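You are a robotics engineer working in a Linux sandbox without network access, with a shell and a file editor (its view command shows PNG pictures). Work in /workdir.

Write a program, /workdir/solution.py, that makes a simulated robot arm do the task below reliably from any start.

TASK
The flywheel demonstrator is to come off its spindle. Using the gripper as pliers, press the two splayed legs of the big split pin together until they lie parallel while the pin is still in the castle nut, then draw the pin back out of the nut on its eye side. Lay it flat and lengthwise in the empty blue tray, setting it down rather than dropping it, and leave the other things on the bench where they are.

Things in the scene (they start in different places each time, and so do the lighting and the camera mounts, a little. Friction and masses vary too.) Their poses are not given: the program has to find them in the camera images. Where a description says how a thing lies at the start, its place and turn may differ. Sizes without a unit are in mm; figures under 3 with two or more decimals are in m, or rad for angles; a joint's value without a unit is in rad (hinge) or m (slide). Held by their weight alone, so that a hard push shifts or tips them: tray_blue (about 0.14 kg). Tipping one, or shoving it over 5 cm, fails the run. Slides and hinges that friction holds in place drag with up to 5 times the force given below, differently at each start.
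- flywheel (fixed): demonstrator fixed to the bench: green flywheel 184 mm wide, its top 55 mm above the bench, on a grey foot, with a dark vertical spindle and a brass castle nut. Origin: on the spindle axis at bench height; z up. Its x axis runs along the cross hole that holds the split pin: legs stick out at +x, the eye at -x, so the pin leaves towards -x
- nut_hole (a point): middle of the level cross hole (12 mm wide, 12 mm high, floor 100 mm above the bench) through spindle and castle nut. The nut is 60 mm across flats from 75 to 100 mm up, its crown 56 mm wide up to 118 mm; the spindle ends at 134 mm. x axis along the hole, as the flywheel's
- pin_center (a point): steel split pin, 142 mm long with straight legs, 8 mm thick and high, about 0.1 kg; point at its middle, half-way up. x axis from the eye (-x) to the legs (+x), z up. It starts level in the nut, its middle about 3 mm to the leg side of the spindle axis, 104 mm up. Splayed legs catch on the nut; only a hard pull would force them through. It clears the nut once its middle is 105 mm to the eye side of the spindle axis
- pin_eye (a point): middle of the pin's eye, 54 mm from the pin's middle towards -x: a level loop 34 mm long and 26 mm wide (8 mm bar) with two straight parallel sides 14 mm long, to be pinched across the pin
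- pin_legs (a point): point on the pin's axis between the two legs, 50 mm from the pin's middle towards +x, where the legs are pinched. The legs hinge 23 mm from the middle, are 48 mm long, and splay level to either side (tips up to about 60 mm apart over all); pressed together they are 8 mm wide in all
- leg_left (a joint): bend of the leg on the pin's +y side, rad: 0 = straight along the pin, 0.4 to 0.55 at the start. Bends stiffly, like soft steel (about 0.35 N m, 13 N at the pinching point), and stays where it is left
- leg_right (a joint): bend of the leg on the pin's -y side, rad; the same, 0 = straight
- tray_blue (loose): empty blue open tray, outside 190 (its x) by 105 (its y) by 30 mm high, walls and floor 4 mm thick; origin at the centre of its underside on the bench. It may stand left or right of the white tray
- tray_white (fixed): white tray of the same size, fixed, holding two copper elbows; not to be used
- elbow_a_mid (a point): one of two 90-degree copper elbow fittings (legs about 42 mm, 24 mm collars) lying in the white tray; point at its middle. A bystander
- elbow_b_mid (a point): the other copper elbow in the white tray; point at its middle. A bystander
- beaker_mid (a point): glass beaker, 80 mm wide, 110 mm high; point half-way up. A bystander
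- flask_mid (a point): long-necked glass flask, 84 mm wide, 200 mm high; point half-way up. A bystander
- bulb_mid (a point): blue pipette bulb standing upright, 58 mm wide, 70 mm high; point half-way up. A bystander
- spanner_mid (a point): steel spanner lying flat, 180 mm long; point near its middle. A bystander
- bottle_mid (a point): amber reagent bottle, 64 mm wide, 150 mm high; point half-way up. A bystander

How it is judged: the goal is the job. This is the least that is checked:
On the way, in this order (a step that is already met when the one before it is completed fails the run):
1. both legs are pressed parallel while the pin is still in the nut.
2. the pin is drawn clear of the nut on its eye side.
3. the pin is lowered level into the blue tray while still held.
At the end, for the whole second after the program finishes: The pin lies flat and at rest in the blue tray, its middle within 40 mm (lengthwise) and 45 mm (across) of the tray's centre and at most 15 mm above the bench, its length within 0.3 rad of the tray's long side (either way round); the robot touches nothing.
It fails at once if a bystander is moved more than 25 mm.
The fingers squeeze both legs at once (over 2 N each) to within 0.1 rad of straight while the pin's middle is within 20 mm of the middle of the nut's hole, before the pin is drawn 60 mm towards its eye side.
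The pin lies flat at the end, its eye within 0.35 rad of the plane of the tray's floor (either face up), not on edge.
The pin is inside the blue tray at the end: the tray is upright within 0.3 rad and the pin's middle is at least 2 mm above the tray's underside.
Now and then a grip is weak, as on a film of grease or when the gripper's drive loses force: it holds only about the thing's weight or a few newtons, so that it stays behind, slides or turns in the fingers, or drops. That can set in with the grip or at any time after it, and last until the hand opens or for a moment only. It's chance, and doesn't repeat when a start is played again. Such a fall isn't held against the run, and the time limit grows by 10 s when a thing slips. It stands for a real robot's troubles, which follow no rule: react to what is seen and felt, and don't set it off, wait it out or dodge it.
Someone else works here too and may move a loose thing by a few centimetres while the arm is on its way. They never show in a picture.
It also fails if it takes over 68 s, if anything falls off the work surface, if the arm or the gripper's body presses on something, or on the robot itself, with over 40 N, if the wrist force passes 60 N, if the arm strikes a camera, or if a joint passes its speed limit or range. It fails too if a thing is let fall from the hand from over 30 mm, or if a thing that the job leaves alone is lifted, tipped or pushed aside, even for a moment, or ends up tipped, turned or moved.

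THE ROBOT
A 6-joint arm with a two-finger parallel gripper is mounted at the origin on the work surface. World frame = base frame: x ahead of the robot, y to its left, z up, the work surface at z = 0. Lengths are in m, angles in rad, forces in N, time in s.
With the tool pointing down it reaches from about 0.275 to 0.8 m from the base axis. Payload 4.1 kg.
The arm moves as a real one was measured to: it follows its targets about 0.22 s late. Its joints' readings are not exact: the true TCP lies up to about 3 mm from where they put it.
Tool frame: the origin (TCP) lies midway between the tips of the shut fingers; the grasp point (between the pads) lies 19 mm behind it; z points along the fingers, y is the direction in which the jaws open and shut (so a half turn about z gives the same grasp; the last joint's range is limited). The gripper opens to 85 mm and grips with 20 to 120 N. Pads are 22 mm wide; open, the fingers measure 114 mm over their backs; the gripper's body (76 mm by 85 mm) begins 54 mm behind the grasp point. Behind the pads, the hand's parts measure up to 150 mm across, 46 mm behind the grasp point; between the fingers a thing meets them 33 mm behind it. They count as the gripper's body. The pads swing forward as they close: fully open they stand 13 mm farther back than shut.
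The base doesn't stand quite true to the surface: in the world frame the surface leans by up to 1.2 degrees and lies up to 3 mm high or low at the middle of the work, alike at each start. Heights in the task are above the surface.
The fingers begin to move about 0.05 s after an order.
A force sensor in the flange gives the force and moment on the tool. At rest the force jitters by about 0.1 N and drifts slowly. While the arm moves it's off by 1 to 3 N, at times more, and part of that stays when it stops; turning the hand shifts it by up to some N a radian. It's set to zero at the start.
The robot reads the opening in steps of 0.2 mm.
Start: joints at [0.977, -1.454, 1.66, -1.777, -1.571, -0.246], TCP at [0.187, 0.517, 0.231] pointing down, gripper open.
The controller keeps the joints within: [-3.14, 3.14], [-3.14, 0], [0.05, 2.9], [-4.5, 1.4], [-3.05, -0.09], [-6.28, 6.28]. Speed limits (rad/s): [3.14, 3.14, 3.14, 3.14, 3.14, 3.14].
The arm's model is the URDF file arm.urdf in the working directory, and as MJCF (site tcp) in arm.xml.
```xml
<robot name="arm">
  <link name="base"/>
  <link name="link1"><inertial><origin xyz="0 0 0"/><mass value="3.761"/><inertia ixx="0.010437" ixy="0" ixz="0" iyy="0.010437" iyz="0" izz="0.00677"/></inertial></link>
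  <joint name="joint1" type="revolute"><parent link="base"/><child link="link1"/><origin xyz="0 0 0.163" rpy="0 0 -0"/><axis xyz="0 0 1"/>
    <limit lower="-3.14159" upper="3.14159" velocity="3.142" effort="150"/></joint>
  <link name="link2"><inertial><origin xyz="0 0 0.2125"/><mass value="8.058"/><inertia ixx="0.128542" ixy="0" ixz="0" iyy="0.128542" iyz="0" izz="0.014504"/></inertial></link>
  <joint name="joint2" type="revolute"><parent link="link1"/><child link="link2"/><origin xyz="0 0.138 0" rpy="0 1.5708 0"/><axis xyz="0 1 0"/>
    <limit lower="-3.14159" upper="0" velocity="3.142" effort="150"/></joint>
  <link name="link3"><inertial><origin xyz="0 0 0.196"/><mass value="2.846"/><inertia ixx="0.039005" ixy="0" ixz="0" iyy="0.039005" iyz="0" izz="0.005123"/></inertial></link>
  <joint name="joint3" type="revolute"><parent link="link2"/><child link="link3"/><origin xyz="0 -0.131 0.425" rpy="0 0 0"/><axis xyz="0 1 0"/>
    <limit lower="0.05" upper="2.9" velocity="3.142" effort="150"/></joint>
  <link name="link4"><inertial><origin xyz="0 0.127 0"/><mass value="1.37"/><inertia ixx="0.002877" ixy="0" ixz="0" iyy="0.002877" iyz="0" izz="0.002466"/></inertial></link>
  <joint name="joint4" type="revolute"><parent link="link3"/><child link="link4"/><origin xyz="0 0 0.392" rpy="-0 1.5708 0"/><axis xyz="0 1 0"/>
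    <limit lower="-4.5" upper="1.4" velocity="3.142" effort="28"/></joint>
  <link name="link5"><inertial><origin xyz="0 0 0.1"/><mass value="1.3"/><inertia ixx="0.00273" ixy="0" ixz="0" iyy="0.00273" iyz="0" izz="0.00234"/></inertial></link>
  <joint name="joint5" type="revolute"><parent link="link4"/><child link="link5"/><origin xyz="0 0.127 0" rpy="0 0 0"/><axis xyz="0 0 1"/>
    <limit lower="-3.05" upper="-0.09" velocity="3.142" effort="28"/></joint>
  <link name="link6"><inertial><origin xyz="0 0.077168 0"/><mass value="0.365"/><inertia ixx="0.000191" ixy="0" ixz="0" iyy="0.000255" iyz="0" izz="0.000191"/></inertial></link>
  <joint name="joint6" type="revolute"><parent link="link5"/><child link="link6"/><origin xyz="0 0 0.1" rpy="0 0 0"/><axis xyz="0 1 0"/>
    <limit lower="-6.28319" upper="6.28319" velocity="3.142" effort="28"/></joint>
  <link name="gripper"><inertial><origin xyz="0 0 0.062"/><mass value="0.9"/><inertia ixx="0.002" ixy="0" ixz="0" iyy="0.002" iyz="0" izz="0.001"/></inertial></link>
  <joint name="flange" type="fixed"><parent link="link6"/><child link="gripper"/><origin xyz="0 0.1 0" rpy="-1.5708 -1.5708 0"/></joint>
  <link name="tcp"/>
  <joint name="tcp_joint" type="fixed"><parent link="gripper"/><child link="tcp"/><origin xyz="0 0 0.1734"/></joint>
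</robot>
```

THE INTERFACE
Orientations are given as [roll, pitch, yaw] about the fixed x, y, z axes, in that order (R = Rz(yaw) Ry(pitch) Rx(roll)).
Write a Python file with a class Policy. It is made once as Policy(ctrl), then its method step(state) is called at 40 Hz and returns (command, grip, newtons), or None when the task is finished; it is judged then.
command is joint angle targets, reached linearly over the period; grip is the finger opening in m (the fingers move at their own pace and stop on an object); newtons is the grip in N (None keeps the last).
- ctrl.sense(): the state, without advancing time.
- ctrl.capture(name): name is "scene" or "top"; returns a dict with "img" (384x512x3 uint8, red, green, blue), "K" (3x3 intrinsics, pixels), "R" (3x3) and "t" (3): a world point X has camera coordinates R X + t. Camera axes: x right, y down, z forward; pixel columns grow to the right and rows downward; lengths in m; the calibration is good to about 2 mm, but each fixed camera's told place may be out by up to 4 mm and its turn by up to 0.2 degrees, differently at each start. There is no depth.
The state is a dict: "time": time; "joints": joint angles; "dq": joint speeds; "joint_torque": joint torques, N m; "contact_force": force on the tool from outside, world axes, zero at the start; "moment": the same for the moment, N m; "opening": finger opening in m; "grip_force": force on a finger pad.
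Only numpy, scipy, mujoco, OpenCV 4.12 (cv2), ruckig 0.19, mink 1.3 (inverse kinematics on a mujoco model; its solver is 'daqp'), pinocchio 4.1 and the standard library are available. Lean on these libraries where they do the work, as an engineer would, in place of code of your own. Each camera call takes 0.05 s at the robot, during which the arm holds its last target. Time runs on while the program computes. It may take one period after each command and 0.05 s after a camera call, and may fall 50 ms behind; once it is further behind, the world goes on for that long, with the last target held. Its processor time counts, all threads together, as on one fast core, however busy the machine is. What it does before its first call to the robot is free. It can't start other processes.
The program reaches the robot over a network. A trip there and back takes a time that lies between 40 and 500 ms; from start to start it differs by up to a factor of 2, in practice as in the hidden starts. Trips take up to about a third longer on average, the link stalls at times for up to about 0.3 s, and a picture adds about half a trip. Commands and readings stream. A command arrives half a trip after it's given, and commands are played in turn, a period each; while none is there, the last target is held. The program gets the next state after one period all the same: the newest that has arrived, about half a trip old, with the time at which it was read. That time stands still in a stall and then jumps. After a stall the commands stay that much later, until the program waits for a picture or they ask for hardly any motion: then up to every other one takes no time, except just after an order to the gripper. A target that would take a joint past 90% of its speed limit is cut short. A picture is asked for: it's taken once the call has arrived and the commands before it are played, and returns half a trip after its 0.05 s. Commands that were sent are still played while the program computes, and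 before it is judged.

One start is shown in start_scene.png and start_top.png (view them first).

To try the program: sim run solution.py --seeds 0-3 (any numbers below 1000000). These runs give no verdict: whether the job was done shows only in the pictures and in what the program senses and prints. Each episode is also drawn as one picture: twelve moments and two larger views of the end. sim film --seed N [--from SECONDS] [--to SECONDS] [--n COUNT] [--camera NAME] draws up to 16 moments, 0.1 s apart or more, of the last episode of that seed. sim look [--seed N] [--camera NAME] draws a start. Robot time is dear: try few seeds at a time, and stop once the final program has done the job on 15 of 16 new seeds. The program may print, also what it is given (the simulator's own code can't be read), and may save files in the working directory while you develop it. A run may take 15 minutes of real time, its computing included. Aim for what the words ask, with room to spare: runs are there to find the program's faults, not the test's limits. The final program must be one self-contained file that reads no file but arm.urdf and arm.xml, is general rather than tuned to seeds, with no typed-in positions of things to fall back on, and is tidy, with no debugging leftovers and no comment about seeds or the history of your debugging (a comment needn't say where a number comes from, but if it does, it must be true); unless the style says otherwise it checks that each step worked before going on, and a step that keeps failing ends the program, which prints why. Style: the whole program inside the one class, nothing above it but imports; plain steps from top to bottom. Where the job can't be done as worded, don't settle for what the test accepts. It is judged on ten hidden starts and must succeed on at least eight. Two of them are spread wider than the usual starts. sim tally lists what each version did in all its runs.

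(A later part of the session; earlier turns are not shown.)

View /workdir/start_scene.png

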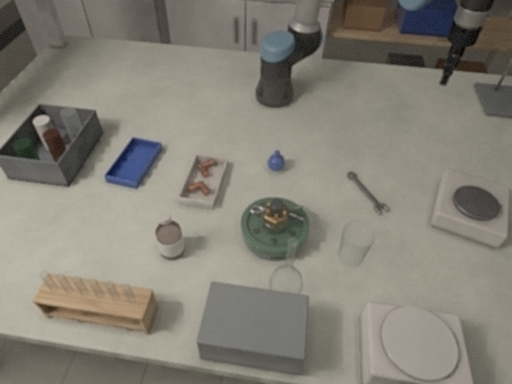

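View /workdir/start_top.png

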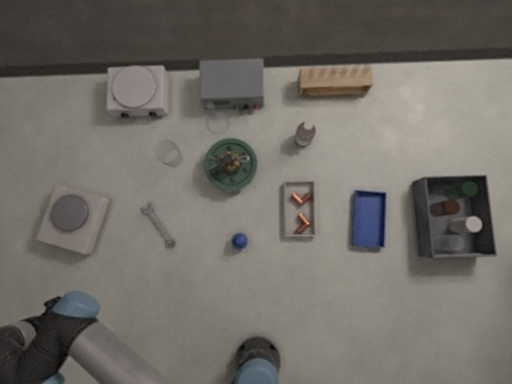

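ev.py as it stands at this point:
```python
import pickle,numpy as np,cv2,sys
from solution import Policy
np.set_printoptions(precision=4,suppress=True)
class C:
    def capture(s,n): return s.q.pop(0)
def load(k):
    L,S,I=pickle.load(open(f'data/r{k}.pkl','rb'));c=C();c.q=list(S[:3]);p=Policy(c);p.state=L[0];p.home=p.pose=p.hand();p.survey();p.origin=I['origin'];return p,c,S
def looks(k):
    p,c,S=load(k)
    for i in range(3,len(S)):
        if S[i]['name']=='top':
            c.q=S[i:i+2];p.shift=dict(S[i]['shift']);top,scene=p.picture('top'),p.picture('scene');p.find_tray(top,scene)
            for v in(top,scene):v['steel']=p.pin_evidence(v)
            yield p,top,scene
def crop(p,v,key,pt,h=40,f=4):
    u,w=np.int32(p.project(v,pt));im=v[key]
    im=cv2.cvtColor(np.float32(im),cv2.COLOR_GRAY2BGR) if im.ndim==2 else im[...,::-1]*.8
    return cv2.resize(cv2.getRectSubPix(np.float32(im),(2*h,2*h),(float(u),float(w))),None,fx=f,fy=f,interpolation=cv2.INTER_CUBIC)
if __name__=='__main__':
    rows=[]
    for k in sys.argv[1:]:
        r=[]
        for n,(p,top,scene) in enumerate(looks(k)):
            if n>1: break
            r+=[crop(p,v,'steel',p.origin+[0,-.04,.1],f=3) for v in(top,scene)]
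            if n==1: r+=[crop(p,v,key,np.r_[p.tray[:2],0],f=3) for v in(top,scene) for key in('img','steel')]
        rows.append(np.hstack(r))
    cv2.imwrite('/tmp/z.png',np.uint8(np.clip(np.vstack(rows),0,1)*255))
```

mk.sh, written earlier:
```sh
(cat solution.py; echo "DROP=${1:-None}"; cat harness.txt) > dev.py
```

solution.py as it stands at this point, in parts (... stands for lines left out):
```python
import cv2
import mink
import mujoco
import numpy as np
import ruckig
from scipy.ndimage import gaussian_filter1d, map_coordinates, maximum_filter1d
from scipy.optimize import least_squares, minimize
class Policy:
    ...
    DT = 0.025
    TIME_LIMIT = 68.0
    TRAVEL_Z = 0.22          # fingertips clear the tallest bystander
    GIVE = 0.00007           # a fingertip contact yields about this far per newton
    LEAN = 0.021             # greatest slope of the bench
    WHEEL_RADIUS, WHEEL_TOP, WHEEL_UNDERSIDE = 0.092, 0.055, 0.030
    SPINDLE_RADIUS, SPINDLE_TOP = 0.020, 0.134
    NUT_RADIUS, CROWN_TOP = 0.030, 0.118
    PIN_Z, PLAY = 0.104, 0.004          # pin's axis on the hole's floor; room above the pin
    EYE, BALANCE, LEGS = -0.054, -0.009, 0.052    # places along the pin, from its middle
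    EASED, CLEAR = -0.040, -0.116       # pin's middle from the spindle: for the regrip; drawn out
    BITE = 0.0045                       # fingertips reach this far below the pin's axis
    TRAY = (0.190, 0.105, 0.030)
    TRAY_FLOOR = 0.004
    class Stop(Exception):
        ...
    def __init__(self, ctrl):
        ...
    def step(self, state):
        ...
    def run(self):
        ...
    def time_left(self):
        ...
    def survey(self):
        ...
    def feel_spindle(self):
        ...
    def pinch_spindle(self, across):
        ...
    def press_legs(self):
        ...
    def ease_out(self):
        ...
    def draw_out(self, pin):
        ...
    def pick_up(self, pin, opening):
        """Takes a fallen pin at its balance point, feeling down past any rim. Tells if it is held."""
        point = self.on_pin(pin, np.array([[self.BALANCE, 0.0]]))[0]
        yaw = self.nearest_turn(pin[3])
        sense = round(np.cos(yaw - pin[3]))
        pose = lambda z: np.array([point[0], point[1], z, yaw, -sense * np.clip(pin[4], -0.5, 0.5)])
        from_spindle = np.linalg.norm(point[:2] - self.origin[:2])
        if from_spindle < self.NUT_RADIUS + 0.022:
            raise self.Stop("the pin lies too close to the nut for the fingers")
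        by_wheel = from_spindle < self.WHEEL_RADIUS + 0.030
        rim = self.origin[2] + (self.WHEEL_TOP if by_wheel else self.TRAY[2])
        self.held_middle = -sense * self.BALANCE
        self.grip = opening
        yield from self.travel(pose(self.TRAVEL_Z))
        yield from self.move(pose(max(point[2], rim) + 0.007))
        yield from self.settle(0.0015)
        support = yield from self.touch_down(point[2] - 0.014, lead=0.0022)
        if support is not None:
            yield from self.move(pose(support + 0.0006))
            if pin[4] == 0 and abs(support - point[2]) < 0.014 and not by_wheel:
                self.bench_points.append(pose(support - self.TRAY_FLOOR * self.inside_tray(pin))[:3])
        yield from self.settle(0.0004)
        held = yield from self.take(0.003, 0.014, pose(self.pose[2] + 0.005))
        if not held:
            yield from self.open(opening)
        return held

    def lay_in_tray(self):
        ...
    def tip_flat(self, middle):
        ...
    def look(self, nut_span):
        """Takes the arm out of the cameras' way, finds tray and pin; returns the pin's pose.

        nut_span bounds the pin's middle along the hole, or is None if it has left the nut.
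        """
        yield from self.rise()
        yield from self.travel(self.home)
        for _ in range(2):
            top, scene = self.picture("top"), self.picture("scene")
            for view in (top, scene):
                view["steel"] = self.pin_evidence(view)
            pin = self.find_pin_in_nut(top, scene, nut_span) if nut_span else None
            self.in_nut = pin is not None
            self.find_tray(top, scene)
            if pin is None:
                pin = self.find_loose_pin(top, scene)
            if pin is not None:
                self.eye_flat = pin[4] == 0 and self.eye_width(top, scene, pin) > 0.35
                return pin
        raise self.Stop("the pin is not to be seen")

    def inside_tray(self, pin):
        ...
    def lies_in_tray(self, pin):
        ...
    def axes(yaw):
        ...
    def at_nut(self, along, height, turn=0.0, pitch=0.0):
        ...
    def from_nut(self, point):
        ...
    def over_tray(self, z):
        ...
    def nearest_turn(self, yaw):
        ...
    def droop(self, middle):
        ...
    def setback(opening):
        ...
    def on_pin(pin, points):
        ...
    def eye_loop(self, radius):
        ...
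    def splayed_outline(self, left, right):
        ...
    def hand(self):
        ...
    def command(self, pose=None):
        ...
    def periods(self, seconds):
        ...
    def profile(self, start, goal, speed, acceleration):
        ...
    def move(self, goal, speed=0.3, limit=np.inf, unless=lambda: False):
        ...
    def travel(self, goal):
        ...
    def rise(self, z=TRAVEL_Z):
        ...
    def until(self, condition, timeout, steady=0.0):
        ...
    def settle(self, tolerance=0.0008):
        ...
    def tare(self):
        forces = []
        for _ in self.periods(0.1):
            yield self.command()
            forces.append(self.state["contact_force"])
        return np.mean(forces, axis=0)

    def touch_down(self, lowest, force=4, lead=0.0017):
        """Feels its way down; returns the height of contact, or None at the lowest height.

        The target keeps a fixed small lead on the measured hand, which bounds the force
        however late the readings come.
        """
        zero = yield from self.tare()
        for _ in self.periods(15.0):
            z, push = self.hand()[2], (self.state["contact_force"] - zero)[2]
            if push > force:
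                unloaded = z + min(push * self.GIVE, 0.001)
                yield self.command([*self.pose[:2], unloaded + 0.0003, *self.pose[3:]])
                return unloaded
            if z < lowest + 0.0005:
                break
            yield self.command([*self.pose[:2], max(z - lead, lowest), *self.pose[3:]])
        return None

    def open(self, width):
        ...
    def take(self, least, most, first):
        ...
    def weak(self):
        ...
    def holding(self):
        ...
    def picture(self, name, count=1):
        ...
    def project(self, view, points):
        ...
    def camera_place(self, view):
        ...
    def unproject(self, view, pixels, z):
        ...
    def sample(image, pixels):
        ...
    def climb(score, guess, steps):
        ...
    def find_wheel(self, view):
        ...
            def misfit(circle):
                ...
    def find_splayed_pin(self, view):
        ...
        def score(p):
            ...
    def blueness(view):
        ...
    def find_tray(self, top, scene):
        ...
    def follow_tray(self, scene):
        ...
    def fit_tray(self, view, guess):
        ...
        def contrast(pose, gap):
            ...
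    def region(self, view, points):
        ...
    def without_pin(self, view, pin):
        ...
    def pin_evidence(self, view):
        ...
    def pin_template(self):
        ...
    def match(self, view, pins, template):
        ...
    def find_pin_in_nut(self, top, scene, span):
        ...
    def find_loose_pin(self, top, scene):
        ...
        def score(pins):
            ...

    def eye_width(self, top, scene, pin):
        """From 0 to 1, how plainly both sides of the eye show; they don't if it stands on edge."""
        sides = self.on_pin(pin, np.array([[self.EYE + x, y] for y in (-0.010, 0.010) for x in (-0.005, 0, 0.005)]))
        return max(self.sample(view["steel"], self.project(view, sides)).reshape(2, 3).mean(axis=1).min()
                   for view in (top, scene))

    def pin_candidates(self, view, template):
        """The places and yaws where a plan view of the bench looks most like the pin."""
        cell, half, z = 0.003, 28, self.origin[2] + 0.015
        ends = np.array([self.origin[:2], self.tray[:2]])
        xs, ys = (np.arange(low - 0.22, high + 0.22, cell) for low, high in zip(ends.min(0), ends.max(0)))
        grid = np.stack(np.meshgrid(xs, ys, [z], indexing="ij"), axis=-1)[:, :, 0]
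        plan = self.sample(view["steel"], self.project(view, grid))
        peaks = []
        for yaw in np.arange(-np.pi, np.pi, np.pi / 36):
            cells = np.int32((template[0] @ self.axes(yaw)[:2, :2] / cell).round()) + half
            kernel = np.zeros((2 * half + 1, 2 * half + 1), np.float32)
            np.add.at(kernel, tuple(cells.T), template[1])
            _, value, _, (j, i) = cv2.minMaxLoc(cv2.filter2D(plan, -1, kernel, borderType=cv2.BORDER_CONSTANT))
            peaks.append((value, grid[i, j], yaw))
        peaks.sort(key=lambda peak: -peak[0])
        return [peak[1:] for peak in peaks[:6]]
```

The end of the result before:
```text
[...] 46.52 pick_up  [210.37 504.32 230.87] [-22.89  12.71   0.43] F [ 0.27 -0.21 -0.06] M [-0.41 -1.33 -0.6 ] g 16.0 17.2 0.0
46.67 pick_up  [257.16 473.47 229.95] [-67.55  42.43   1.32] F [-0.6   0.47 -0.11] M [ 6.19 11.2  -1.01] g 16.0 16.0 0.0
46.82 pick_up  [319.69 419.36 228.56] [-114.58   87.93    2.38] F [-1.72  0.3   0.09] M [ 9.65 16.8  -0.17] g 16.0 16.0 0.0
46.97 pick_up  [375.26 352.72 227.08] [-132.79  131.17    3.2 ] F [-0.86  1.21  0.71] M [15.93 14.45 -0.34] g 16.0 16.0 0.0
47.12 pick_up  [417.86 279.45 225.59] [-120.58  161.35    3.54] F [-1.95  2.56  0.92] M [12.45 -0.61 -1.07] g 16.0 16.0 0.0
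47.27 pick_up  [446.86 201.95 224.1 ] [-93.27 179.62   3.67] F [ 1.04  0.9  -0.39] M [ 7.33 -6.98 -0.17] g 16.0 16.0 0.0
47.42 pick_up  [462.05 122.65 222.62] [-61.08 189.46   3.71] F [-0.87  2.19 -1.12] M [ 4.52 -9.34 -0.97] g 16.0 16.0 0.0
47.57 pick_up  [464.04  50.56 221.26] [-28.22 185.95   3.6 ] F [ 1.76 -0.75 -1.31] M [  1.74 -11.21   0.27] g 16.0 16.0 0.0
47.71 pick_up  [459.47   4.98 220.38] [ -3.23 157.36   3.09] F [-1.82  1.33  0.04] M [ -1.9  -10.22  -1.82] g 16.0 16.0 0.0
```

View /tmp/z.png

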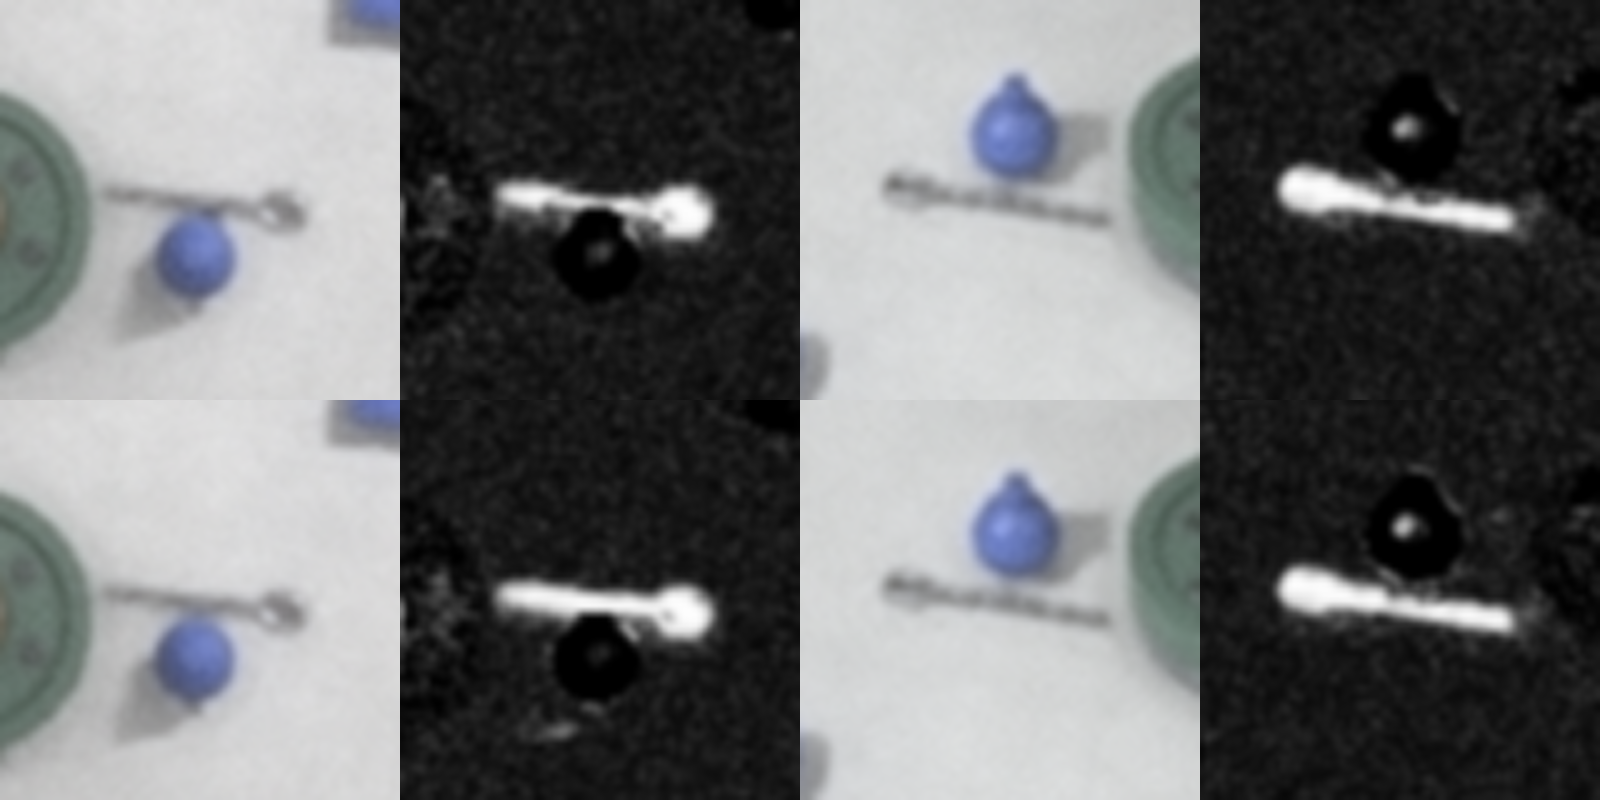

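```bash
cd /workdir; python3 - <<'E'
s=open('solution.py').read()
def rep(a,b):
    global s
    assert s.count(a)==1,(a,s.count(a)); s=s.replace(a,b)
rep('''        """Takes a fallen pin at its balance point, feeling down past any rim. Tells if it is held."""
        point = self.on_pin(pin, np.array([[self.BALANCE, 0.0]]))[0]
''','''        """Takes a fallen pin, feeling its way down past any rim. Tells whether it is held."""
        point = self.on_pin(pin, np.array([[self.free_place, 0.0]]))[0]
''')
rep("-sense * self.BALANCE","-sense * self.free_place")
rep('''self.eye_width(top, scene, pin) > 0.35
''','''self.eye_width(top, scene, pin) > 0.35
                self.free_place = self.room_for_fingers(top, pin)
''')
rep('''    def pin_candidates(''','''    def room_for_fingers(self, view, pin):
        """The place along the pin, near its balance point if may be, with plain floor on both sides."""
        places = self.BALANCE + np.array([0.0, -0.012, 0.015, 0.030, 0.045, 0.060])
        fingers = np.array([[x, side * y] for x in np.linspace(-0.018, 0.018, 7)
                            for y in (0.014, 0.020, 0.026, 0.032) for side in (-1, 1)])
        pixels = self.project(view, np.array([self.on_pin(pin, fingers + [place, 0]) for place in places]))
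        colours = np.stack([self.sample(channel, pixels) for channel in cv2.split(view["img"])], axis=-1)
        unlike_floor = np.abs(colours - np.median(colours, axis=(0, 1))).max(axis=-1)
        clutter = np.clip(unlike_floor - 0.18, 0, None).mean(axis=1)
        return places[np.argmin(clutter + 0.25 * np.abs(places - self.BALANCE))]

    def pin_candidates(''')
open('solution.py','w').write(s)
E
python3 - <<'E'
from ev import *
for k in '1717790 1699321 1719693 1708766 1720698 1744462 1756322 1755715 1728695 1722948 1698444'.split():
    for n,(p,top,scene) in enumerate(looks(k)):
        if n==0 or p.find_pin_in_nut(top,scene,(-.09,-.032)) is not None: continue
        r=p.find_loose_pin(top,scene);print(k,r,p.room_for_fingers(top,r));break
E
sh mk.sh "[0.9]"; sim run dev.py --seeds 34 | cut -c1-200
```

```text
1717790 [ 0.4572 -0.0045  0.003   1.476   0.    ] 0.051
1699321 [ 0.6728 -0.0403  0.0032  3.0096  0.    ] -0.009
1719693 [ 0.5715 -0.037   0.0034  1.1514  0.    ] -0.009
1708766 [ 0.7339 -0.1148  0.0031 -0.923   0.    ] -0.009
1720698 [ 0.4885 -0.1214  0.0024  2.3853  0.    ] -0.009
1744462 [ 0.6667 -0.078   0.0044  0.3505  0.    ] -0.009
1756322 [ 0.6764 -0.0449  0.0048  1.1474  0.    ] -0.009
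1755715 [ 0.595  -0.008   0.0039  0.6417  0.    ] -0.009
1728695 [ 0.5202 -0.0662  0.0114  1.7627  0.1584] 0.006
1722948 [ 0.6805 -0.1855  0.0026  0.1591  0.    ] -0.009
1698444 [ 0.4178 -0.3715  0.0014 -3.0432  0.    ] -0.009
seed 34: ran (62.23 s, 0.89 s of it while the program computed)
  peaks (forces smoothed over 0.04 s; joint_speed as a share of its limit): {'wrist_N': 45.09, 'joint_speed': 0.77}
  printed:
    13.3 feel_spindle F25 None origin [ 0.4399  0.1641 -0.001 ] yaw 1.696 shift [-0.3241  1.3672 -0.986 ] start 0.0014
    18.0 press_legs F13 None 
    24.7 look F4 [0.4455 0.1195 0.1018 1.696  0.08  ] eye False nut True [-45.   -0.  102.8] tray [ 0.6778 -0.1613  3.0548] sshift [ 0.     0.    -0.986] intray [ 255.7531 -259.5674] ID 1717790
    31.1 draw_out F3 True  gripF [10, 40]
    TEST DROP 32.025 [0.4565 0.0399 0.2065 1.696  0.0004]
    33.2 lay_in_tray F4 False tray [ 0.6778 -0.1613  3.0548] zmin 0.1004 gripF [0, 40]
    35.2 look F6 [ 0.4564 -0.0074  0.003   1.3743  0.    ] eye True nut False [-172.2488    5.0079    4.    ] tray [ 0.6776 -0.1612  3.0564] sshift [ 0.     0.    -0.986] intray [ 233.5223 -134.4092] 
    The pin is not laid yet; taking it again.
    48.2 pick_up F48 True 
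    57.0 lay_in_tray F13 True tray [ 0.6771 -0.1627  3.076 ] zmin -0.0001 gripF [40]
    59.9 look F5 [ 0.6821 -0.1645  0.003  -0.0761  0.    ] eye True nut False [-356.2745 -199.3644    4.    ] tray [ 0.6776 -0.1612  3.056 ] sshift [ 0.     0.    -0.986] intray [-4.7802  2.8485] ID 1
    The pin lies in the blue tray.
    ID 1717790
seed 34 drawn, picture: /workdir/pics/film_58_34.png
1 run
```

```bash
cd /workdir; python3 - <<'E'
s=open('solution.py').read()
def rep(a,b):
    global s
    assert s.count(a)==1,(a,s.count(a)); s=s.replace(a,b)
rep("force=4, lead=0.0017","force=4, pace=0.0032")
rep("lead=0.0022","pace=0.0039")
rep('''        The target keeps a fixed small lead on the measured hand, which bounds the force
        however late the readings come.
        """
''','''        The target keeps a small lead on the measured hand, which bounds the force however late
        the readings come. The arm is stiffer near its base, so the lead is pace times the reach.
        """
        lead = pace * np.linalg.norm(self.pose[:2])
''')
rep("self.periods(15.0)","self.periods(20.0)")
open('solution.py','w').write(s)
E
sed -n '280,$p' solution.py; awk 'length>118' solution.py
```

```bash
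cd /workdir; sim run solution.py --seeds 100-115
```

```text
                break

    def look(self, nut_span):
        """Takes the arm out of the cameras' way, finds tray and pin; returns the pin's pose.

        nut_span bounds the pin's middle along the hole, or is None if it has left the nut.
        """
        yield from self.rise()
        yield from self.travel(self.home)
        for _ in range(2):
            top, scene = self.picture("top"), self.picture("scene")
            for view in (top, scene):
                view["steel"] = self.pin_evidence(view)
            pin = self.find_pin_in_nut(top, scene, nut_span) if nut_span else None
            self.in_nut = pin is not None
            self.find_tray(top, scene)
            if pin is None:
                pin = self.find_loose_pin(top, scene)
            if pin is not None:
                self.eye_flat = pin[4] == 0 and self.eye_width(top, scene, pin) > 0.35
                self.free_place = self.room_for_fingers(top, pin)
                return pin
        raise self.Stop("the pin is not to be seen")

    def inside_tray(self, pin):
        ends = self.on_pin(pin, np.array([[-0.071, 0.0], [0.071, 0.0]]))[:, :2] - self.tray[:2]
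        return bool((np.abs(ends @ self.axes(self.tray[2])[:2, :2].T) < np.divide(self.TRAY[:2], 2)).all())

    def lies_in_tray(self, pin):
        return self.inside_tray(pin) and abs(np.sin(pin[3] - self.tray[2])) < 0.22

    # ------------------------------------------------------------------ geometry

    @staticmethod
    def axes(yaw):
        """Rows: the x, y and z axes of an upright frame."""
        c, s = np.cos(yaw), np.sin(yaw)
        return np.array([[c, s, 0.0], [-s, c, 0.0], [0.0, 0.0, 1.0]])

    def at_nut(self, along, height, turn=0.0, pitch=0.0):
        """Hand pose over the line of the cross hole."""
        point = self.origin + np.array([along, 0.0, height]) @ self.axes(self.yaw)
        return np.append(point, [self.yaw + turn, pitch])

    def from_nut(self, point):
        return self.axes(self.yaw) @ (point - self.origin)

    def over_tray(self, z):
        """Hand pose that puts the held pin lengthwise over the tray's middle.

        A moved tray may stand close to something tall, so the hand keeps a little to its old side.
        """
        yaw = self.nearest_turn(self.tray[2])
        along, across = self.axes(yaw)[:2, :2]
        aside = np.clip((self.tray_start - self.tray[:2]) @ across, -0.010, 0.010)
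        return np.append(self.tray[:2] - self.held_middle * along + aside * across, [z, yaw, 0.0])

    def nearest_turn(self, yaw):
        return yaw + np.pi * round((self.pose[3] - yaw) / np.pi)

    def droop(self, middle):
        """Tilt of a pin that overhangs the nut's edge and props its legs under the hole's roof."""
        if middle + self.BALANCE > -self.NUT_RADIUS:
            return 0.0
        return self.PLAY / max(self.NUT_RADIUS + min(self.SPINDLE_RADIUS, middle + 0.071), 0.015)

    @staticmethod
    def setback(opening):
        """How far the pads stand behind their shut place, swinging on 57 mm links."""
        return 0.057 - np.sqrt(0.057 ** 2 - (opening / 2 - 0.005) ** 2)

    @staticmethod
    def on_pin(pin, points):
        """World places of (along, across) points of the pin, for one pose or an array of them."""
        x, y, z, yaw, rise = np.moveaxis(pin, -1, 0)[..., None]
        along, across = points[:, 0] * np.cos(rise), points[:, 1]
        return np.stack([x + along * np.cos(yaw) - across * np.sin(yaw),
                         y + along * np.sin(yaw) + across * np.cos(yaw),
                         z + points[:, 0] * np.sin(rise)], axis=-1)

    def eye_loop(self, radius):
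        turn = np.linspace(-np.pi / 2, np.pi / 2, 7)
        end = np.c_[0.004 + radius * np.cos(turn), radius * np.sin(turn)]
        return np.vstack([end, -end, [[0, radius], [0, -radius]]]) + [self.EYE, 0]

    def splayed_outline(self, left, right):
        reach = np.linspace(0.014, 0.046, 8)[:, None]
        legs = [[0.023, side * 0.002] + reach * [np.cos(bend), side * np.sin(bend)]
                for side, bend in ((1, left), (-1, right))]
        return np.vstack([self.eye_loop(0.009), *legs])

    # ------------------------------------------------------------------ motion

    def hand(self):
        """The measured hand pose."""
        self.measured.update(self.state["joints"])
        frame = self.measured.get_transform_frame_to_world("tcp", "site")
        angles = frame.rotation().as_rpy_radians()
        return np.append(frame.translation(), [angles.yaw, angles.pitch])

    def command(self, pose=None):
        if pose is not None:
            self.pose = np.array(pose)
            turn = mink.SO3.from_rpy_radians(np.pi, self.pose[4], self.pose[3])
            self.task.set_target(mink.SE3.from_rotation_and_translation(turn, self.pose[:3]))
            for _ in range(2):
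                change = mink.solve_ik(self.target, [self.task], 1.0, "daqp", damping=1e-9, limits=[])
                self.target.integrate_inplace(change, 1.0)
        return self.target.q, self.grip, self.newtons

    def periods(self, seconds):
        return range(round(seconds / self.DT))

    def profile(self, start, goal, speed, acceleration):
        """Jerk-limited points from start to goal, one a period."""
        planner = ruckig.Ruckig(5, self.DT)
        request, path = ruckig.InputParameter(5), ruckig.Trajectory(5)
        request.current_position, request.target_position = list(start), list(goal)
        request.max_velocity, request.max_acceleration = speed, acceleration
        request.max_jerk = [8 * a for a in acceleration]
        request.synchronization = ruckig.Synchronization.Phase
        planner.calculate(request, path)
        times = np.append(np.arange(self.DT, path.duration, self.DT), path.duration)
        return [np.array(path.at_time(t)[0]) for t in times]

    def move(self, goal, speed=0.3, limit=np.inf, unless=lambda: False):
        """Straight move. It stops short and returns False at a force limit or on a condition."""
        zero = self.state["contact_force"].copy()
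        for pose in self.profile(self.pose, goal, [speed] * 3 + [2.0, 0.5], [1.5] * 3 + [5.0, 2.0]):
            if np.linalg.norm(self.state["contact_force"] - zero) > limit or unless():
                yield from self.move(np.append(self.hand()[:3], self.pose[3:]))
                return False
            yield self.command(pose)
        return True

    def travel(self, goal):
        """Long move, swinging round the base."""
        polar = lambda p: [np.hypot(p[0], p[1]), np.arctan2(p[1], p[0]), *p[2:]]
        for radius, bearing, *rest in self.profile(polar(self.pose), polar(goal),
                                                   [0.4, 1.1, 0.3, 1.5, 0.8], [1.2, 2.6, 1.2, 4.0, 2.0]):
            yield self.command([radius * np.cos(bearing), radius * np.sin(bearing), *rest])

    def rise(self, z=TRAVEL_Z):
        yield from self.move([*self.pose[:2], max(self.pose[2], z), *self.pose[3:]])

    def until(self, condition, timeout, steady=0.0):
        """Holds still until a condition has lasted a while; returns False if it never does."""
        since = None
        for _ in self.periods(timeout):
            if not condition():
                since = None
            elif since is None:
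                since = self.state["time"]
            if since is not None and self.state["time"] >= since + steady:
                return True
            yield self.command()
        return False

    def settle(self, tolerance=0.0008):
        """Waits for the arm, which follows late, to reach its target."""
        yield from self.until(lambda: np.linalg.norm(self.hand()[:3] - self.pose[:3]) < tolerance
                              and np.abs(self.state["joints"] - self.target.q).max() < 10 * tolerance, 1.5)

    def tare(self):
        forces = []
        for _ in self.periods(0.1):
            yield self.command()
            forces.append(self.state["contact_force"])
        return np.mean(forces, axis=0)

    def touch_down(self, lowest, force=4, pace=0.0032):
        """Feels its way down; returns the height of contact, or None at the lowest height.

        The target keeps a small lead on the measured hand, which bounds the force however late
        the readings come. The arm is stiffer near its base, so the lead is pace times the reach.
        """
        lead = pace * np.linalg.norm(self.pose[:2])
        zero = yield from self.tare()
        for _ in self.periods(20.0):
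            z, push = self.hand()[2], (self.state["contact_force"] - zero)[2]
            if push > force:
                unloaded = z + min(push * self.GIVE, 0.001)
                yield self.command([*self.pose[:2], unloaded + 0.0003, *self.pose[3:]])
                return unloaded
            if z < lowest + 0.0005:
                break
            yield self.command([*self.pose[:2], max(z - lead, lowest), *self.pose[3:]])
        return None

    def open(self, width):
        self.grip = width
        yield from self.until(lambda: self.state["opening"] > width - 0.005 and self.state["grip_force"] < 1, 1.5)

    def take(self, least, most, first):
        """Grips something of the given width and makes a short first move with it.

        If the grip feels weak, it goes back and grips anew. Tells whether the hold is firm.
        """
        self.newtons, opening, grasp = 40, self.grip, self.pose
        fits = lambda: least < self.state["opening"] < most
        for _ in range(3):
            for self.grip in np.append(np.arange(opening, least, -0.07 * self.DT), 0.0):
                yield self.command()
            if (yield from self.until(lambda: fits() and not self.weak(), 1.2, steady=0.15)):
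                if (yield from self.move(first, speed=0.015, unless=self.weak)):
                    return True
            elif not fits():
                break
            print("The grip is weak; gripping again.")
            yield from self.move(grasp)
            yield from self.settle()
            yield from self.open(opening)
        return False

    def weak(self):
        return self.state["grip_force"] < 0.75 * self.newtons

    def holding(self):
        return self.state["opening"] > 0.002

    # ------------------------------------------------------------------ vision

    def picture(self, name, count=1):
        """Mean of some pictures, with the bench's colour scaled to one."""
        shots = [self.ctrl.capture(name) for _ in range(count)]
        image = np.mean([shot["img"] for shot in shots], axis=0, dtype=np.float32)
        image /= np.median(image[100:300:4, 100:400:4].reshape(-1, 3), axis=0)
        return dict(shots[0], img=image, name=name)

    def project(self, view, points):
        rays = ((points - self.shift[view["name"]]) @ view["R"].T + view["t"]) @ view["K"].T
        return rays[..., :2] / rays[..., 2:]

    def camera_place(self, view):
        return self.shift[view["name"]] - view["R"].T @ view["t"]

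    def unproject(self, view, pixels, z):
        """Where the rays of some pixels cross the level plane at z."""
        lens = self.camera_place(view)
        rays = np.c_[pixels, np.ones(len(pixels))] @ np.linalg.inv(view["K"]).T @ view["R"]
        return (lens + rays * (z - lens[2]) / rays[:, 2:])[:, :2]

    @staticmethod
    def sample(image, pixels):
        return map_coordinates(image, [pixels[..., 1], pixels[..., 0]], order=1)

    @staticmethod
    def climb(score, guess, steps):
        """The local best of a score near a guess, and its value."""
        guess, size = np.asarray(guess), len(guess)
        options = dict(initial_simplex=np.eye(size + 1, size), xatol=0.05, fatol=1e-3)
        fit = minimize(lambda d: -score(guess + d * steps), np.zeros(size),
                       method="Nelder-Mead", options=options)
        return guess + fit.x * steps, -fit.fun

    def find_wheel(self, view):
        """Centre of the flywheel: the greenest patch, then a cylinder fitted to its rim."""
        red, green, blue = cv2.split(cv2.GaussianBlur(view["img"], (0, 0), 0.7))
        greenness = np.clip((green - (red + blue) / 2) / (green + 0.05), 0, 0.15)
        centre = self.unproject(view, [cv2.minMaxLoc(cv2.blur(greenness, (45, 45)))[3]], self.WHEEL_TOP)[0]
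        turn = np.linspace(0, 2 * np.pi, 90, endpoint=False)
        spokes = np.c_[np.cos(turn), np.sin(turn), 0 * turn][:, None]
        for span in (0.025, 0.008):
            radii = self.WHEEL_RADIUS + np.arange(-span, span, 0.0005)[:, None]
            pixels = self.project(view, np.append(centre, self.WHEEL_TOP) + spokes * radii)
            edge = gaussian_filter1d(self.sample(np.log(red + 0.05), pixels), 2, order=1, mode="nearest")
            rim = pixels[np.arange(len(turn)), edge.argmax(axis=1)]
            upper = self.unproject(view, rim, self.WHEEL_TOP)
            side = self.unproject(view, rim, self.WHEEL_UNDERSIDE) - upper

            def misfit(circle):
                share = np.clip(((circle[:2] - upper) * side).sum(1) / (side * side).sum(1), 0, 1)
                return np.linalg.norm(upper + share[:, None] * side - circle[:2], axis=1) - circle[2]

            fit = least_squares(misfit, [*centre, self.WHEEL_RADIUS], loss="cauchy", f_scale=0.001)
            centre = fit.x[:2]
        if abs(fit.x[2] - self.WHEEL_RADIUS) > 0.008 or np.median(abs(fit.fun)) > 0.003:
            raise self.Stop("the flywheel is not to be seen")
        return centre

    def find_splayed_pin(self, view):
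        """Pose of the pin at the start: a thin bright outline on the green wheel."""
        steel = np.sqrt(view["img"][..., [0, 2]].mean(axis=2))
        ridge = np.tanh(cv2.morphologyEx(steel, cv2.MORPH_TOPHAT, np.ones((5, 5))) / 0.2)
        ridge = cv2.GaussianBlur(ridge, (0, 0), 0.5)
        bend = 0.475

        def score(p):
            outline = self.on_pin(np.array([p[0], p[1], self.PIN_Z, p[2], 0.0]), self.splayed_outline(*p[3:]))
            return self.sample(ridge, self.project(view, outline)).mean() - 1.25 * ((p[3:] - bend) ** 2).sum()

        guesses = [np.append(self.origin[:2] + 0.003 * self.axes(yaw)[0, :2], [yaw, bend, bend])
                   for yaw in self.home[3] + np.arange(-np.pi, np.pi, 0.04)]
        best, value = self.climb(score, max(guesses, key=score), [0.002, 0.002, 0.04, 0.04, 0.04])
        if value < 0.3:
            raise self.Stop("the pin is not to be seen in the nut")
        return np.array([best[0], best[1], self.PIN_Z, best[2], 0.0])

    @staticmethod
    def blueness(view):
        red, green, blue = cv2.split(view["img"])
        return np.clip((blue - (red + green) / 2) / (blue + 0.05), 0, 0.5)

    def find_tray(self, top, scene):
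        """Sets the tray's [x, y, yaw] from above, and notes where the scene camera puts it."""
        mask = (self.blueness(top) > 0.22).astype(np.uint8)
        boxes = [cv2.minAreaRect(np.float32(self.unproject(top, blob[:, 0], self.origin[2] + 0.02)))
                 for blob in cv2.findContours(mask, cv2.RETR_EXTERNAL, cv2.CHAIN_APPROX_NONE)[0]
                 if cv2.contourArea(blob) > 300]
        error = lambda box: abs(max(box[1]) - self.TRAY[0]) + abs(min(box[1]) - self.TRAY[1])
        box = min(boxes, key=error, default=None)
        if box is None or error(box) > 0.12:
            raise self.Stop("the blue tray is not to be seen")
        centre, size, angle = box
        self.tray = self.fit_tray(top, np.append(centre, np.radians(angle + 90 * (size[1] > size[0]))))
        self.tray_parallax = self.fit_tray(scene, self.tray) - self.tray

    def follow_tray(self, scene):
        """Finds the tray again, as it may have been moved, while the arm hides it from above."""
        self.tray = self.fit_tray(scene, self.tray + self.tray_parallax) - self.tray_parallax

    def fit_tray(self, view, guess):
        """The tray's pose within some centimetres of a guess, from the edges of its blue outline."""
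        blue = cv2.GaussianBlur(self.blueness(view), (0, 0), 0.8)
        length, width, height = self.TRAY
        box = np.array([[x * length, y * width, z] for x in (-0.5, 0.5) for y in (-0.5, 0.5) for z in (0, height)])
        corners = lambda p: self.project(view, box @ self.axes(p[2]) + [p[0], p[1], self.origin[2]])
        hull = cv2.convexHull(np.float32(corners(guess)), returnPoints=False)[:, 0]
        shares = np.linspace(0.05, 0.95, 24)[:, None, None]

        def contrast(pose, gap):
            start = corners(pose)[hull]
            edges = np.roll(start, -1, axis=0) - start
            lengths = np.linalg.norm(edges, axis=1)
            points, out = start + shares * edges, edges[:, ::-1] * [gap, -gap] / lengths[:, None]
            inside, outside = self.sample(blue, np.stack([points - out, points + out]))
            return (inside - outside).mean(axis=0) @ lengths / lengths.sum()

        offsets = np.linspace(-0.06, 0.06, 9)
        pose = max((guess + [x, y, 0] for x in offsets for y in offsets), key=lambda p: contrast(p, 4))
        for gap in (3, 1.5):
            pose, value = self.climb(lambda p: contrast(p, gap), pose, [0.005, 0.005, 0.06])
        return pose if value > 0.05 else guess

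    def region(self, view, points):
        """Mask of the pixels within the outline of some world points."""
        hull = cv2.convexHull(np.int32(self.project(view, points).round()))
        return cv2.fillConvexPoly(np.zeros(view["img"].shape[:2], np.uint8), hull, 1) > 0

    def without_pin(self, view, pin):
        """A start picture with the pin's bright eye wiped out, and a mask of the wheel's face."""
        eye = self.region(view, self.on_pin(pin, self.eye_loop(0.018)))
        wiped = cv2.morphologyEx(view["img"], cv2.MORPH_OPEN, np.ones((9, 9)))
        turn = np.linspace(0, 2 * np.pi, 40)
        rim = (self.WHEEL_RADIUS - 0.004) * np.c_[np.cos(turn), np.sin(turn), 0 * turn]
        wheel = self.region(view, self.origin + rim + [0, 0, self.WHEEL_TOP])
        return dict(img=np.where(eye[..., None], wiped, view["img"]), wheel=wheel)

    def pin_evidence(self, view):
        """From 0 to 1, where the pin may be: what is new since the start and not copper.

        On the dark wheel only brightening counts; by the tray, which may move, only what is thin.
        """
        start = self.background[view["name"]]
        change = view["img"] - start["img"]
        evidence = np.where(start["wheel"], np.clip(change[..., 0], 0, None), np.abs(change).max(axis=2))
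        fine = lambda image: image - np.float32(cv2.medianBlur(cv2.convertScaleAbs(image, alpha=150), 13)) / 150
        detail, blueness = fine(view["img"]), self.blueness(view)
        thin = np.abs(detail).max(axis=2)
        blue, was_blue = (cv2.blur(image, (5, 5)) > 0.1 for image in (blueness, self.blueness(start)))
        by_tray = cv2.dilate(np.uint8(blue != was_blue), np.ones((9, 9))) > 0
        evidence[by_tray] = np.minimum(evidence, thin)[by_tray]
        evidence[was_blue] = thin[was_blue]
        evidence[blue] = np.maximum(detail[..., 0], -fine(blueness)).clip(0)[blue]
        copper = np.maximum(*(v["img"][..., 0] - 1.35 * v["img"][..., 1] for v in (view, start))) > 0.02
        evidence[cv2.dilate(np.uint8(copper), np.ones((3, 3))) > 0] = 0
        return cv2.GaussianBlur(np.tanh(evidence / 0.15), (0, 0), 0.6)

    def pin_template(self):
        """Points on and beside the straight pin, and their weights."""
        line = np.c_[np.linspace(-0.034, 0.070, 24), np.zeros(24)]
        beside = np.vstack([line[3:] + [0, 0.011], line[3:] - [0, 0.011]])
        round_eye = self.eye_loop(0.020)
        round_eye = round_eye[round_eye[:, 0] < self.EYE + 0.016]
        parts = ((self.eye_loop(0.009), 0.5), (line, 0.5), (round_eye, -0.4), (beside, -0.4),
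                 (np.array([[0.077, 0.0], [0.082, 0.0]]), -0.06))
        return (np.vstack([points for points, _ in parts]),
                np.concatenate([np.full(len(points), weight / len(points)) for points, weight in parts]))

    def match(self, view, pins, template):
        points, weights = template
        return self.sample(view["steel"], self.project(view, self.on_pin(pins, points))) @ weights

    def find_pin_in_nut(self, top, scene, span):
        """The pin's pose if it is in the nut; this also lines the scene camera up with the other."""
        millimetres = lambda *spans: np.mgrid[tuple(slice(*span) for span in spans)] / 1000
        along, across = millimetres((-190, 55), (-43, 44))
        to_eye = np.abs(np.hypot(np.clip(np.abs(along - self.EYE) - 0.004, 0, None), across) - 0.009)
        to_shank = np.hypot(np.clip(self.EYE + 0.013 - along, 0, None), across)
        drawing = np.float32(np.exp(-(np.minimum(to_eye, to_shank) / 0.005) ** 2))
        along, across = millimetres((-175, -34), (-28, 29))
        height = self.PIN_Z + (along + self.NUT_RADIUS) * self.droop(self.EASED)
        strip = self.origin + np.stack([along, across, height], axis=-1) @ self.axes(self.yaw)
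        maps = []
        for view in (top, scene):
            seen = self.sample(view["steel"], self.project(view, strip))
            strength = min(np.percentile(seen, 97) / 0.8, 1.0)
            maps.append(strength * cv2.matchTemplate(drawing, seen, cv2.TM_CCOEFF_NORMED))
        above, aside = maps
        middles, offsets = (0.015 - np.arange(size) / 1000 for size in above.shape)
        scores = (above.max(axis=1) + maximum_filter1d(aside.max(axis=1), 9)) / 2
        row = np.where((span[0] < middles) & (middles < span[1]), scores, 0).argmax()
        if scores[row] < 0.48:
            return None
        if min(above[row].max(), aside[row].max()) > 0.5:
            error = offsets[aside[row].argmax()] - offsets[above[row].argmax()]
            self.shift["scene"] = self.shift["scene"] - error * self.axes(self.yaw)[1]
        self.pin_middle = middle = middles[row]
        droop = self.droop(middle)
        return self.at_nut(middle, self.PIN_Z + (middle + self.NUT_RADIUS) * droop, pitch=droop)

    def find_loose_pin(self, top, scene):
        """The pose of a pin lying anywhere round the flywheel and the tray, or None.

        The top camera gives its line of sight and the scene camera its height on that line. Across
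        the line between the cameras, their disagreement is left free, so as not to read as height.
        """
        template = self.pin_template()
        bench, lens = self.origin[2] + 0.004, self.camera_place(top)
        sideways = np.cross(self.camera_place(scene) - lens, [0, 0, 1])
        errors = np.outer(np.linspace(-0.009, 0.009, 7), [*sideways / np.linalg.norm(sideways), 0, 0])
        at_height = lambda point, z: lens + (point - lens) * (z - lens[2]) / (point[2] - lens[2])

        def score(pins):
            aloft = np.abs(pins[..., 2] - bench) + 0.05 * np.abs(pins[..., 4])
            sunk = np.clip(bench - 0.006 - pins[..., 2] + 0.065 * np.abs(np.sin(pins[..., 4])), 0, None)
            side_view = self.match(scene, pins[..., None, :] + errors, template).max(axis=-1)
            return (self.match(top, pins, template) + side_view) / 2 - 0.7 * aloft - 15 * sunk

        found = []
        for point, yaw in self.pin_candidates(top, template):
            pins = np.array([[*at_height(point, z), yaw, rise]
                             for z in bench + np.arange(0.0, 0.075, 0.007) for rise in np.linspace(-0.72, 0.72, 13)
                             if z - 0.06 * abs(np.sin(rise)) > bench - 0.010])
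            scores = score(pins)
            found.append((scores.max(), pins[scores.argmax()]))
        found.sort(key=lambda item: -item[0])
        fits = [self.climb(score, pin, [0.003, 0.003, 0.004, 0.04, 0.05]) for _, pin in found[:2]]
        pin, value = max(fits, key=lambda fit: fit[1])
        if value < 0.22:
            return None
        smooth = dict(top, steel=cv2.GaussianBlur(top["steel"], (0, 0), 0.8))
        lying = lambda p: np.array([p[0], p[1], bench, p[2], 0.0])
        flat = lying(self.climb(lambda p: self.match(smooth, lying(p), template),
                                [*at_height(pin[:3], bench)[:2], pin[3]], [0.004, 0.004, 0.03])[0])
        low = pin[2] < bench + 0.010 and abs(pin[4]) < 0.13
        return flat if low or self.inside_tray(flat) else pin

    def eye_width(self, top, scene, pin):
        """From 0 to 1, how plainly both sides of the eye show; they don't if it stands on edge."""
        sides = self.on_pin(pin, np.array([[self.EYE + x, y] for y in (-0.010, 0.010) for x in (-0.005, 0, 0.005)]))
        return max(self.sample(view["steel"], self.project(view, sides)).reshape(2, 3).mean(axis=1).min()
                   for view in (top, scene))

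    def room_for_fingers(self, view, pin):
        """The place along the pin, near its balance point if may be, with plain floor on both sides."""
        places = self.BALANCE + np.array([0.0, -0.012, 0.015, 0.030, 0.045, 0.060])
        fingers = np.array([[x, side * y] for x in np.linspace(-0.018, 0.018, 7)
                            for y in (0.014, 0.020, 0.026, 0.032) for side in (-1, 1)])
        pixels = self.project(view, np.array([self.on_pin(pin, fingers + [place, 0]) for place in places]))
        colours = np.stack([self.sample(channel, pixels) for channel in cv2.split(view["img"])], axis=-1)
        unlike_floor = np.abs(colours - np.median(colours, axis=(0, 1))).max(axis=-1)
        clutter = np.clip(unlike_floor - 0.18, 0, None).mean(axis=1)
        return places[np.argmin(clutter + 0.25 * np.abs(places - self.BALANCE))]

    def pin_candidates(self, view, template):
        """The places and yaws where a plan view of the bench looks most like the pin."""
        cell, half, z = 0.003, 28, self.origin[2] + 0.015
        ends = np.array([self.origin[:2], self.tray[:2]])
        xs, ys = (np.arange(low - 0.22, high + 0.22, cell) for low, high in zip(ends.min(0), ends.max(0)))
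        grid = np.stack(np.meshgrid(xs, ys, [z], indexing="ij"), axis=-1)[:, :, 0]
        plan = self.sample(view["steel"], self.project(view, grid))
        peaks = []
        for yaw in np.arange(-np.pi, np.pi, np.pi / 36):
            cells = np.int32((template[0] @ self.axes(yaw)[:2, :2] / cell).round()) + half
            kernel = np.zeros((2 * half + 1, 2 * half + 1), np.float32)
            np.add.at(kernel, tuple(cells.T), template[1])
            _, value, _, (j, i) = cv2.minMaxLoc(cv2.filter2D(plan, -1, kernel, borderType=cv2.BORDER_CONSTANT))
            peaks.append((value, grid[i, j], yaw))
        peaks.sort(key=lambda peak: -peak[0])
        return [peak[1:] for peak in peaks[:6]]
```

```text
seed 100: ran (50.5 s, 1.67 s of it while the program computed)
  peaks (forces smoothed over 0.04 s; joint_speed as a share of its limit): {'wrist_N': 18.94, 'joint_speed': 0.61}
  printed:
    The grip is weak; gripping again.
    The pin lies in the blue tray.
seed 101: ran (47.71 s, 1.09 s of it while the program computed)
  peaks (forces smoothed over 0.04 s; joint_speed as a share of its limit): {'wrist_N': 19.53, 'joint_speed': 0.72}
  printed:
    The pin lies in the blue tray.
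seed 102: ran (47.58 s, 1.12 s of it while the program computed)
  peaks (forces smoothed over 0.04 s; joint_speed as a share of its limit): {'wrist_N': 19.34, 'joint_speed': 0.62}; upsets: ['tray_blue was moved 26 mm at 33.0 s']
  printed:
    The pin lies in the blue tray.
seed 103: ran (46.01 s, 1.13 s of it while the program computed)
  peaks (forces smoothed over 0.04 s; joint_speed as a share of its limit): {'wrist_N': 20.66, 'joint_speed': 0.77}; upsets: ['tray_blue was moved 18 mm at 3.2 s']
  printed:
    The pin lies in the blue tray.
seed 104: ran (45.83 s, 0.72 s of it while the program computed)
  peaks (forces smoothed over 0.04 s; joint_speed as a share of its limit): {'wrist_N': 15.03, 'joint_speed': 0.62}
  printed:
    The grip is weak; gripping again.
    The pin lies in the blue tray.
seed 105: ran (2.13 s)
  peaks (forces smoothed over 0.04 s; joint_speed as a share of its limit): {'wrist_N': 0.03, 'joint_speed': 0.0}
  printed:
    Stopped at 0.0 s: the flywheel is not to be seen
seed 106: ran (47.95 s, 1.37 s of it while the program computed)
  peaks (forces smoothed over 0.04 s; joint_speed as a share of its limit): {'wrist_N': 21.24, 'joint_speed': 0.7}
  printed:
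    The pin lies in the blue tray.
seed 107: ran (50.41 s, 1.57 s of it while the program computed)
  peaks (forces smoothed over 0.04 s; joint_speed as a share of its limit): {'wrist_N': 21.16, 'joint_speed': 0.72}
  printed:
    The pin lies in the blue tray.
seed 108: ran (49.09 s, 1.54 s of it while the program computed)
  peaks (forces smoothed over 0.04 s; joint_speed as a share of its limit): {'wrist_N': 17.28, 'joint_speed': 0.62}; upsets: ['tray_blue was moved 27 mm at 34.3 s']
  printed:
    The pin lies in the blue tray.
seed 109: ran (48.33 s, 0.71 s of it while the program computed)
  peaks (forces smoothed over 0.04 s; joint_speed as a share of its limit): {'wrist_N': 20.56, 'joint_speed': 0.61}
  printed:
    The grip is weak; gripping again.
    The pin lies in the blue tray.
seed 110: ran (44.84 s, 1.27 s of it while the program computed)
  peaks (forces smoothed over 0.04 s; joint_speed as a share of its limit): {'wrist_N': 18.15, 'joint_speed': 0.62}
  printed:
    The pin lies in the blue tray.
seed 111: ran (49.18 s, 0.93 s of it while the program computed)
  peaks (forces smoothed over 0.04 s; joint_speed as a share of its limit): {'wrist_N': 21.29, 'joint_speed': 0.81}
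  printed:
    The pin lies in the blue tray.
seed 112: ran (45.91 s, 0.82 s of it while the program computed)
  peaks (forces smoothed over 0.04 s; joint_speed as a share of its limit): {'wrist_N': 18.08, 'joint_speed': 0.62}
  printed:
    The grip is weak; gripping again.
    The pin lies in the blue tray.
seed 113: ran (43.4 s, 0.52 s of it while the program computed)
  peaks (forces smoothed over 0.04 s; joint_speed as a share of its limit): {'wrist_N': 20.01, 'joint_speed': 0.72}
  printed:
    The pin lies in the blue tray.
seed 114: ran (42.81 s, 0.47 s of it while the program computed)
  peaks (forces smoothed over 0.04 s; joint_speed as a share of its limit): {'wrist_N': 15.0, 'joint_speed': 0.73}
  printed:
    The pin lies in the blue tray.
seed 115: ran (46.18 s, 0.69 s of it while the program computed)
  peaks (forces smoothed over 0.04 s; joint_speed as a share of its limit): {'wrist_N': 19.64, 'joint_speed': 0.76}
  printed:
    The pin lies in the blue tray.
seed 100 drawn, picture: /workdir/pics/film_74_100.png
seed 101 drawn, picture: /workdir/pics/film_74_101.png
seed 102 drawn, picture: /workdir/pics/film_74_102.png
seed 103 drawn, picture: /workdir/pics/film_74_103.png
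seed 104 drawn, picture: /workdir/pics/film_74_104.png
seed 106 drawn, picture: /workdir/pics/film_74_106.png
seed 107 drawn, picture: /workdir/pics/film_74_107.png
seed 108 drawn, picture: /workdir/pics/film_74_108.png
seed 109 drawn, picture: /workdir/pics/film_74_109.png
seed 110 drawn, picture: /workdir/pics/film_74_110.png
seed 111 drawn, picture: /workdir/pics/film_74_111.png
seed 112 drawn, picture: /workdir/pics/film_74_112.png
seed 113 drawn, picture: /workdir/pics/film_74_113.png
seed 114 drawn, picture: /workdir/pics/film_74_114.png
seed 115 drawn, picture: /workdir/pics/film_74_115.png
16 run
```

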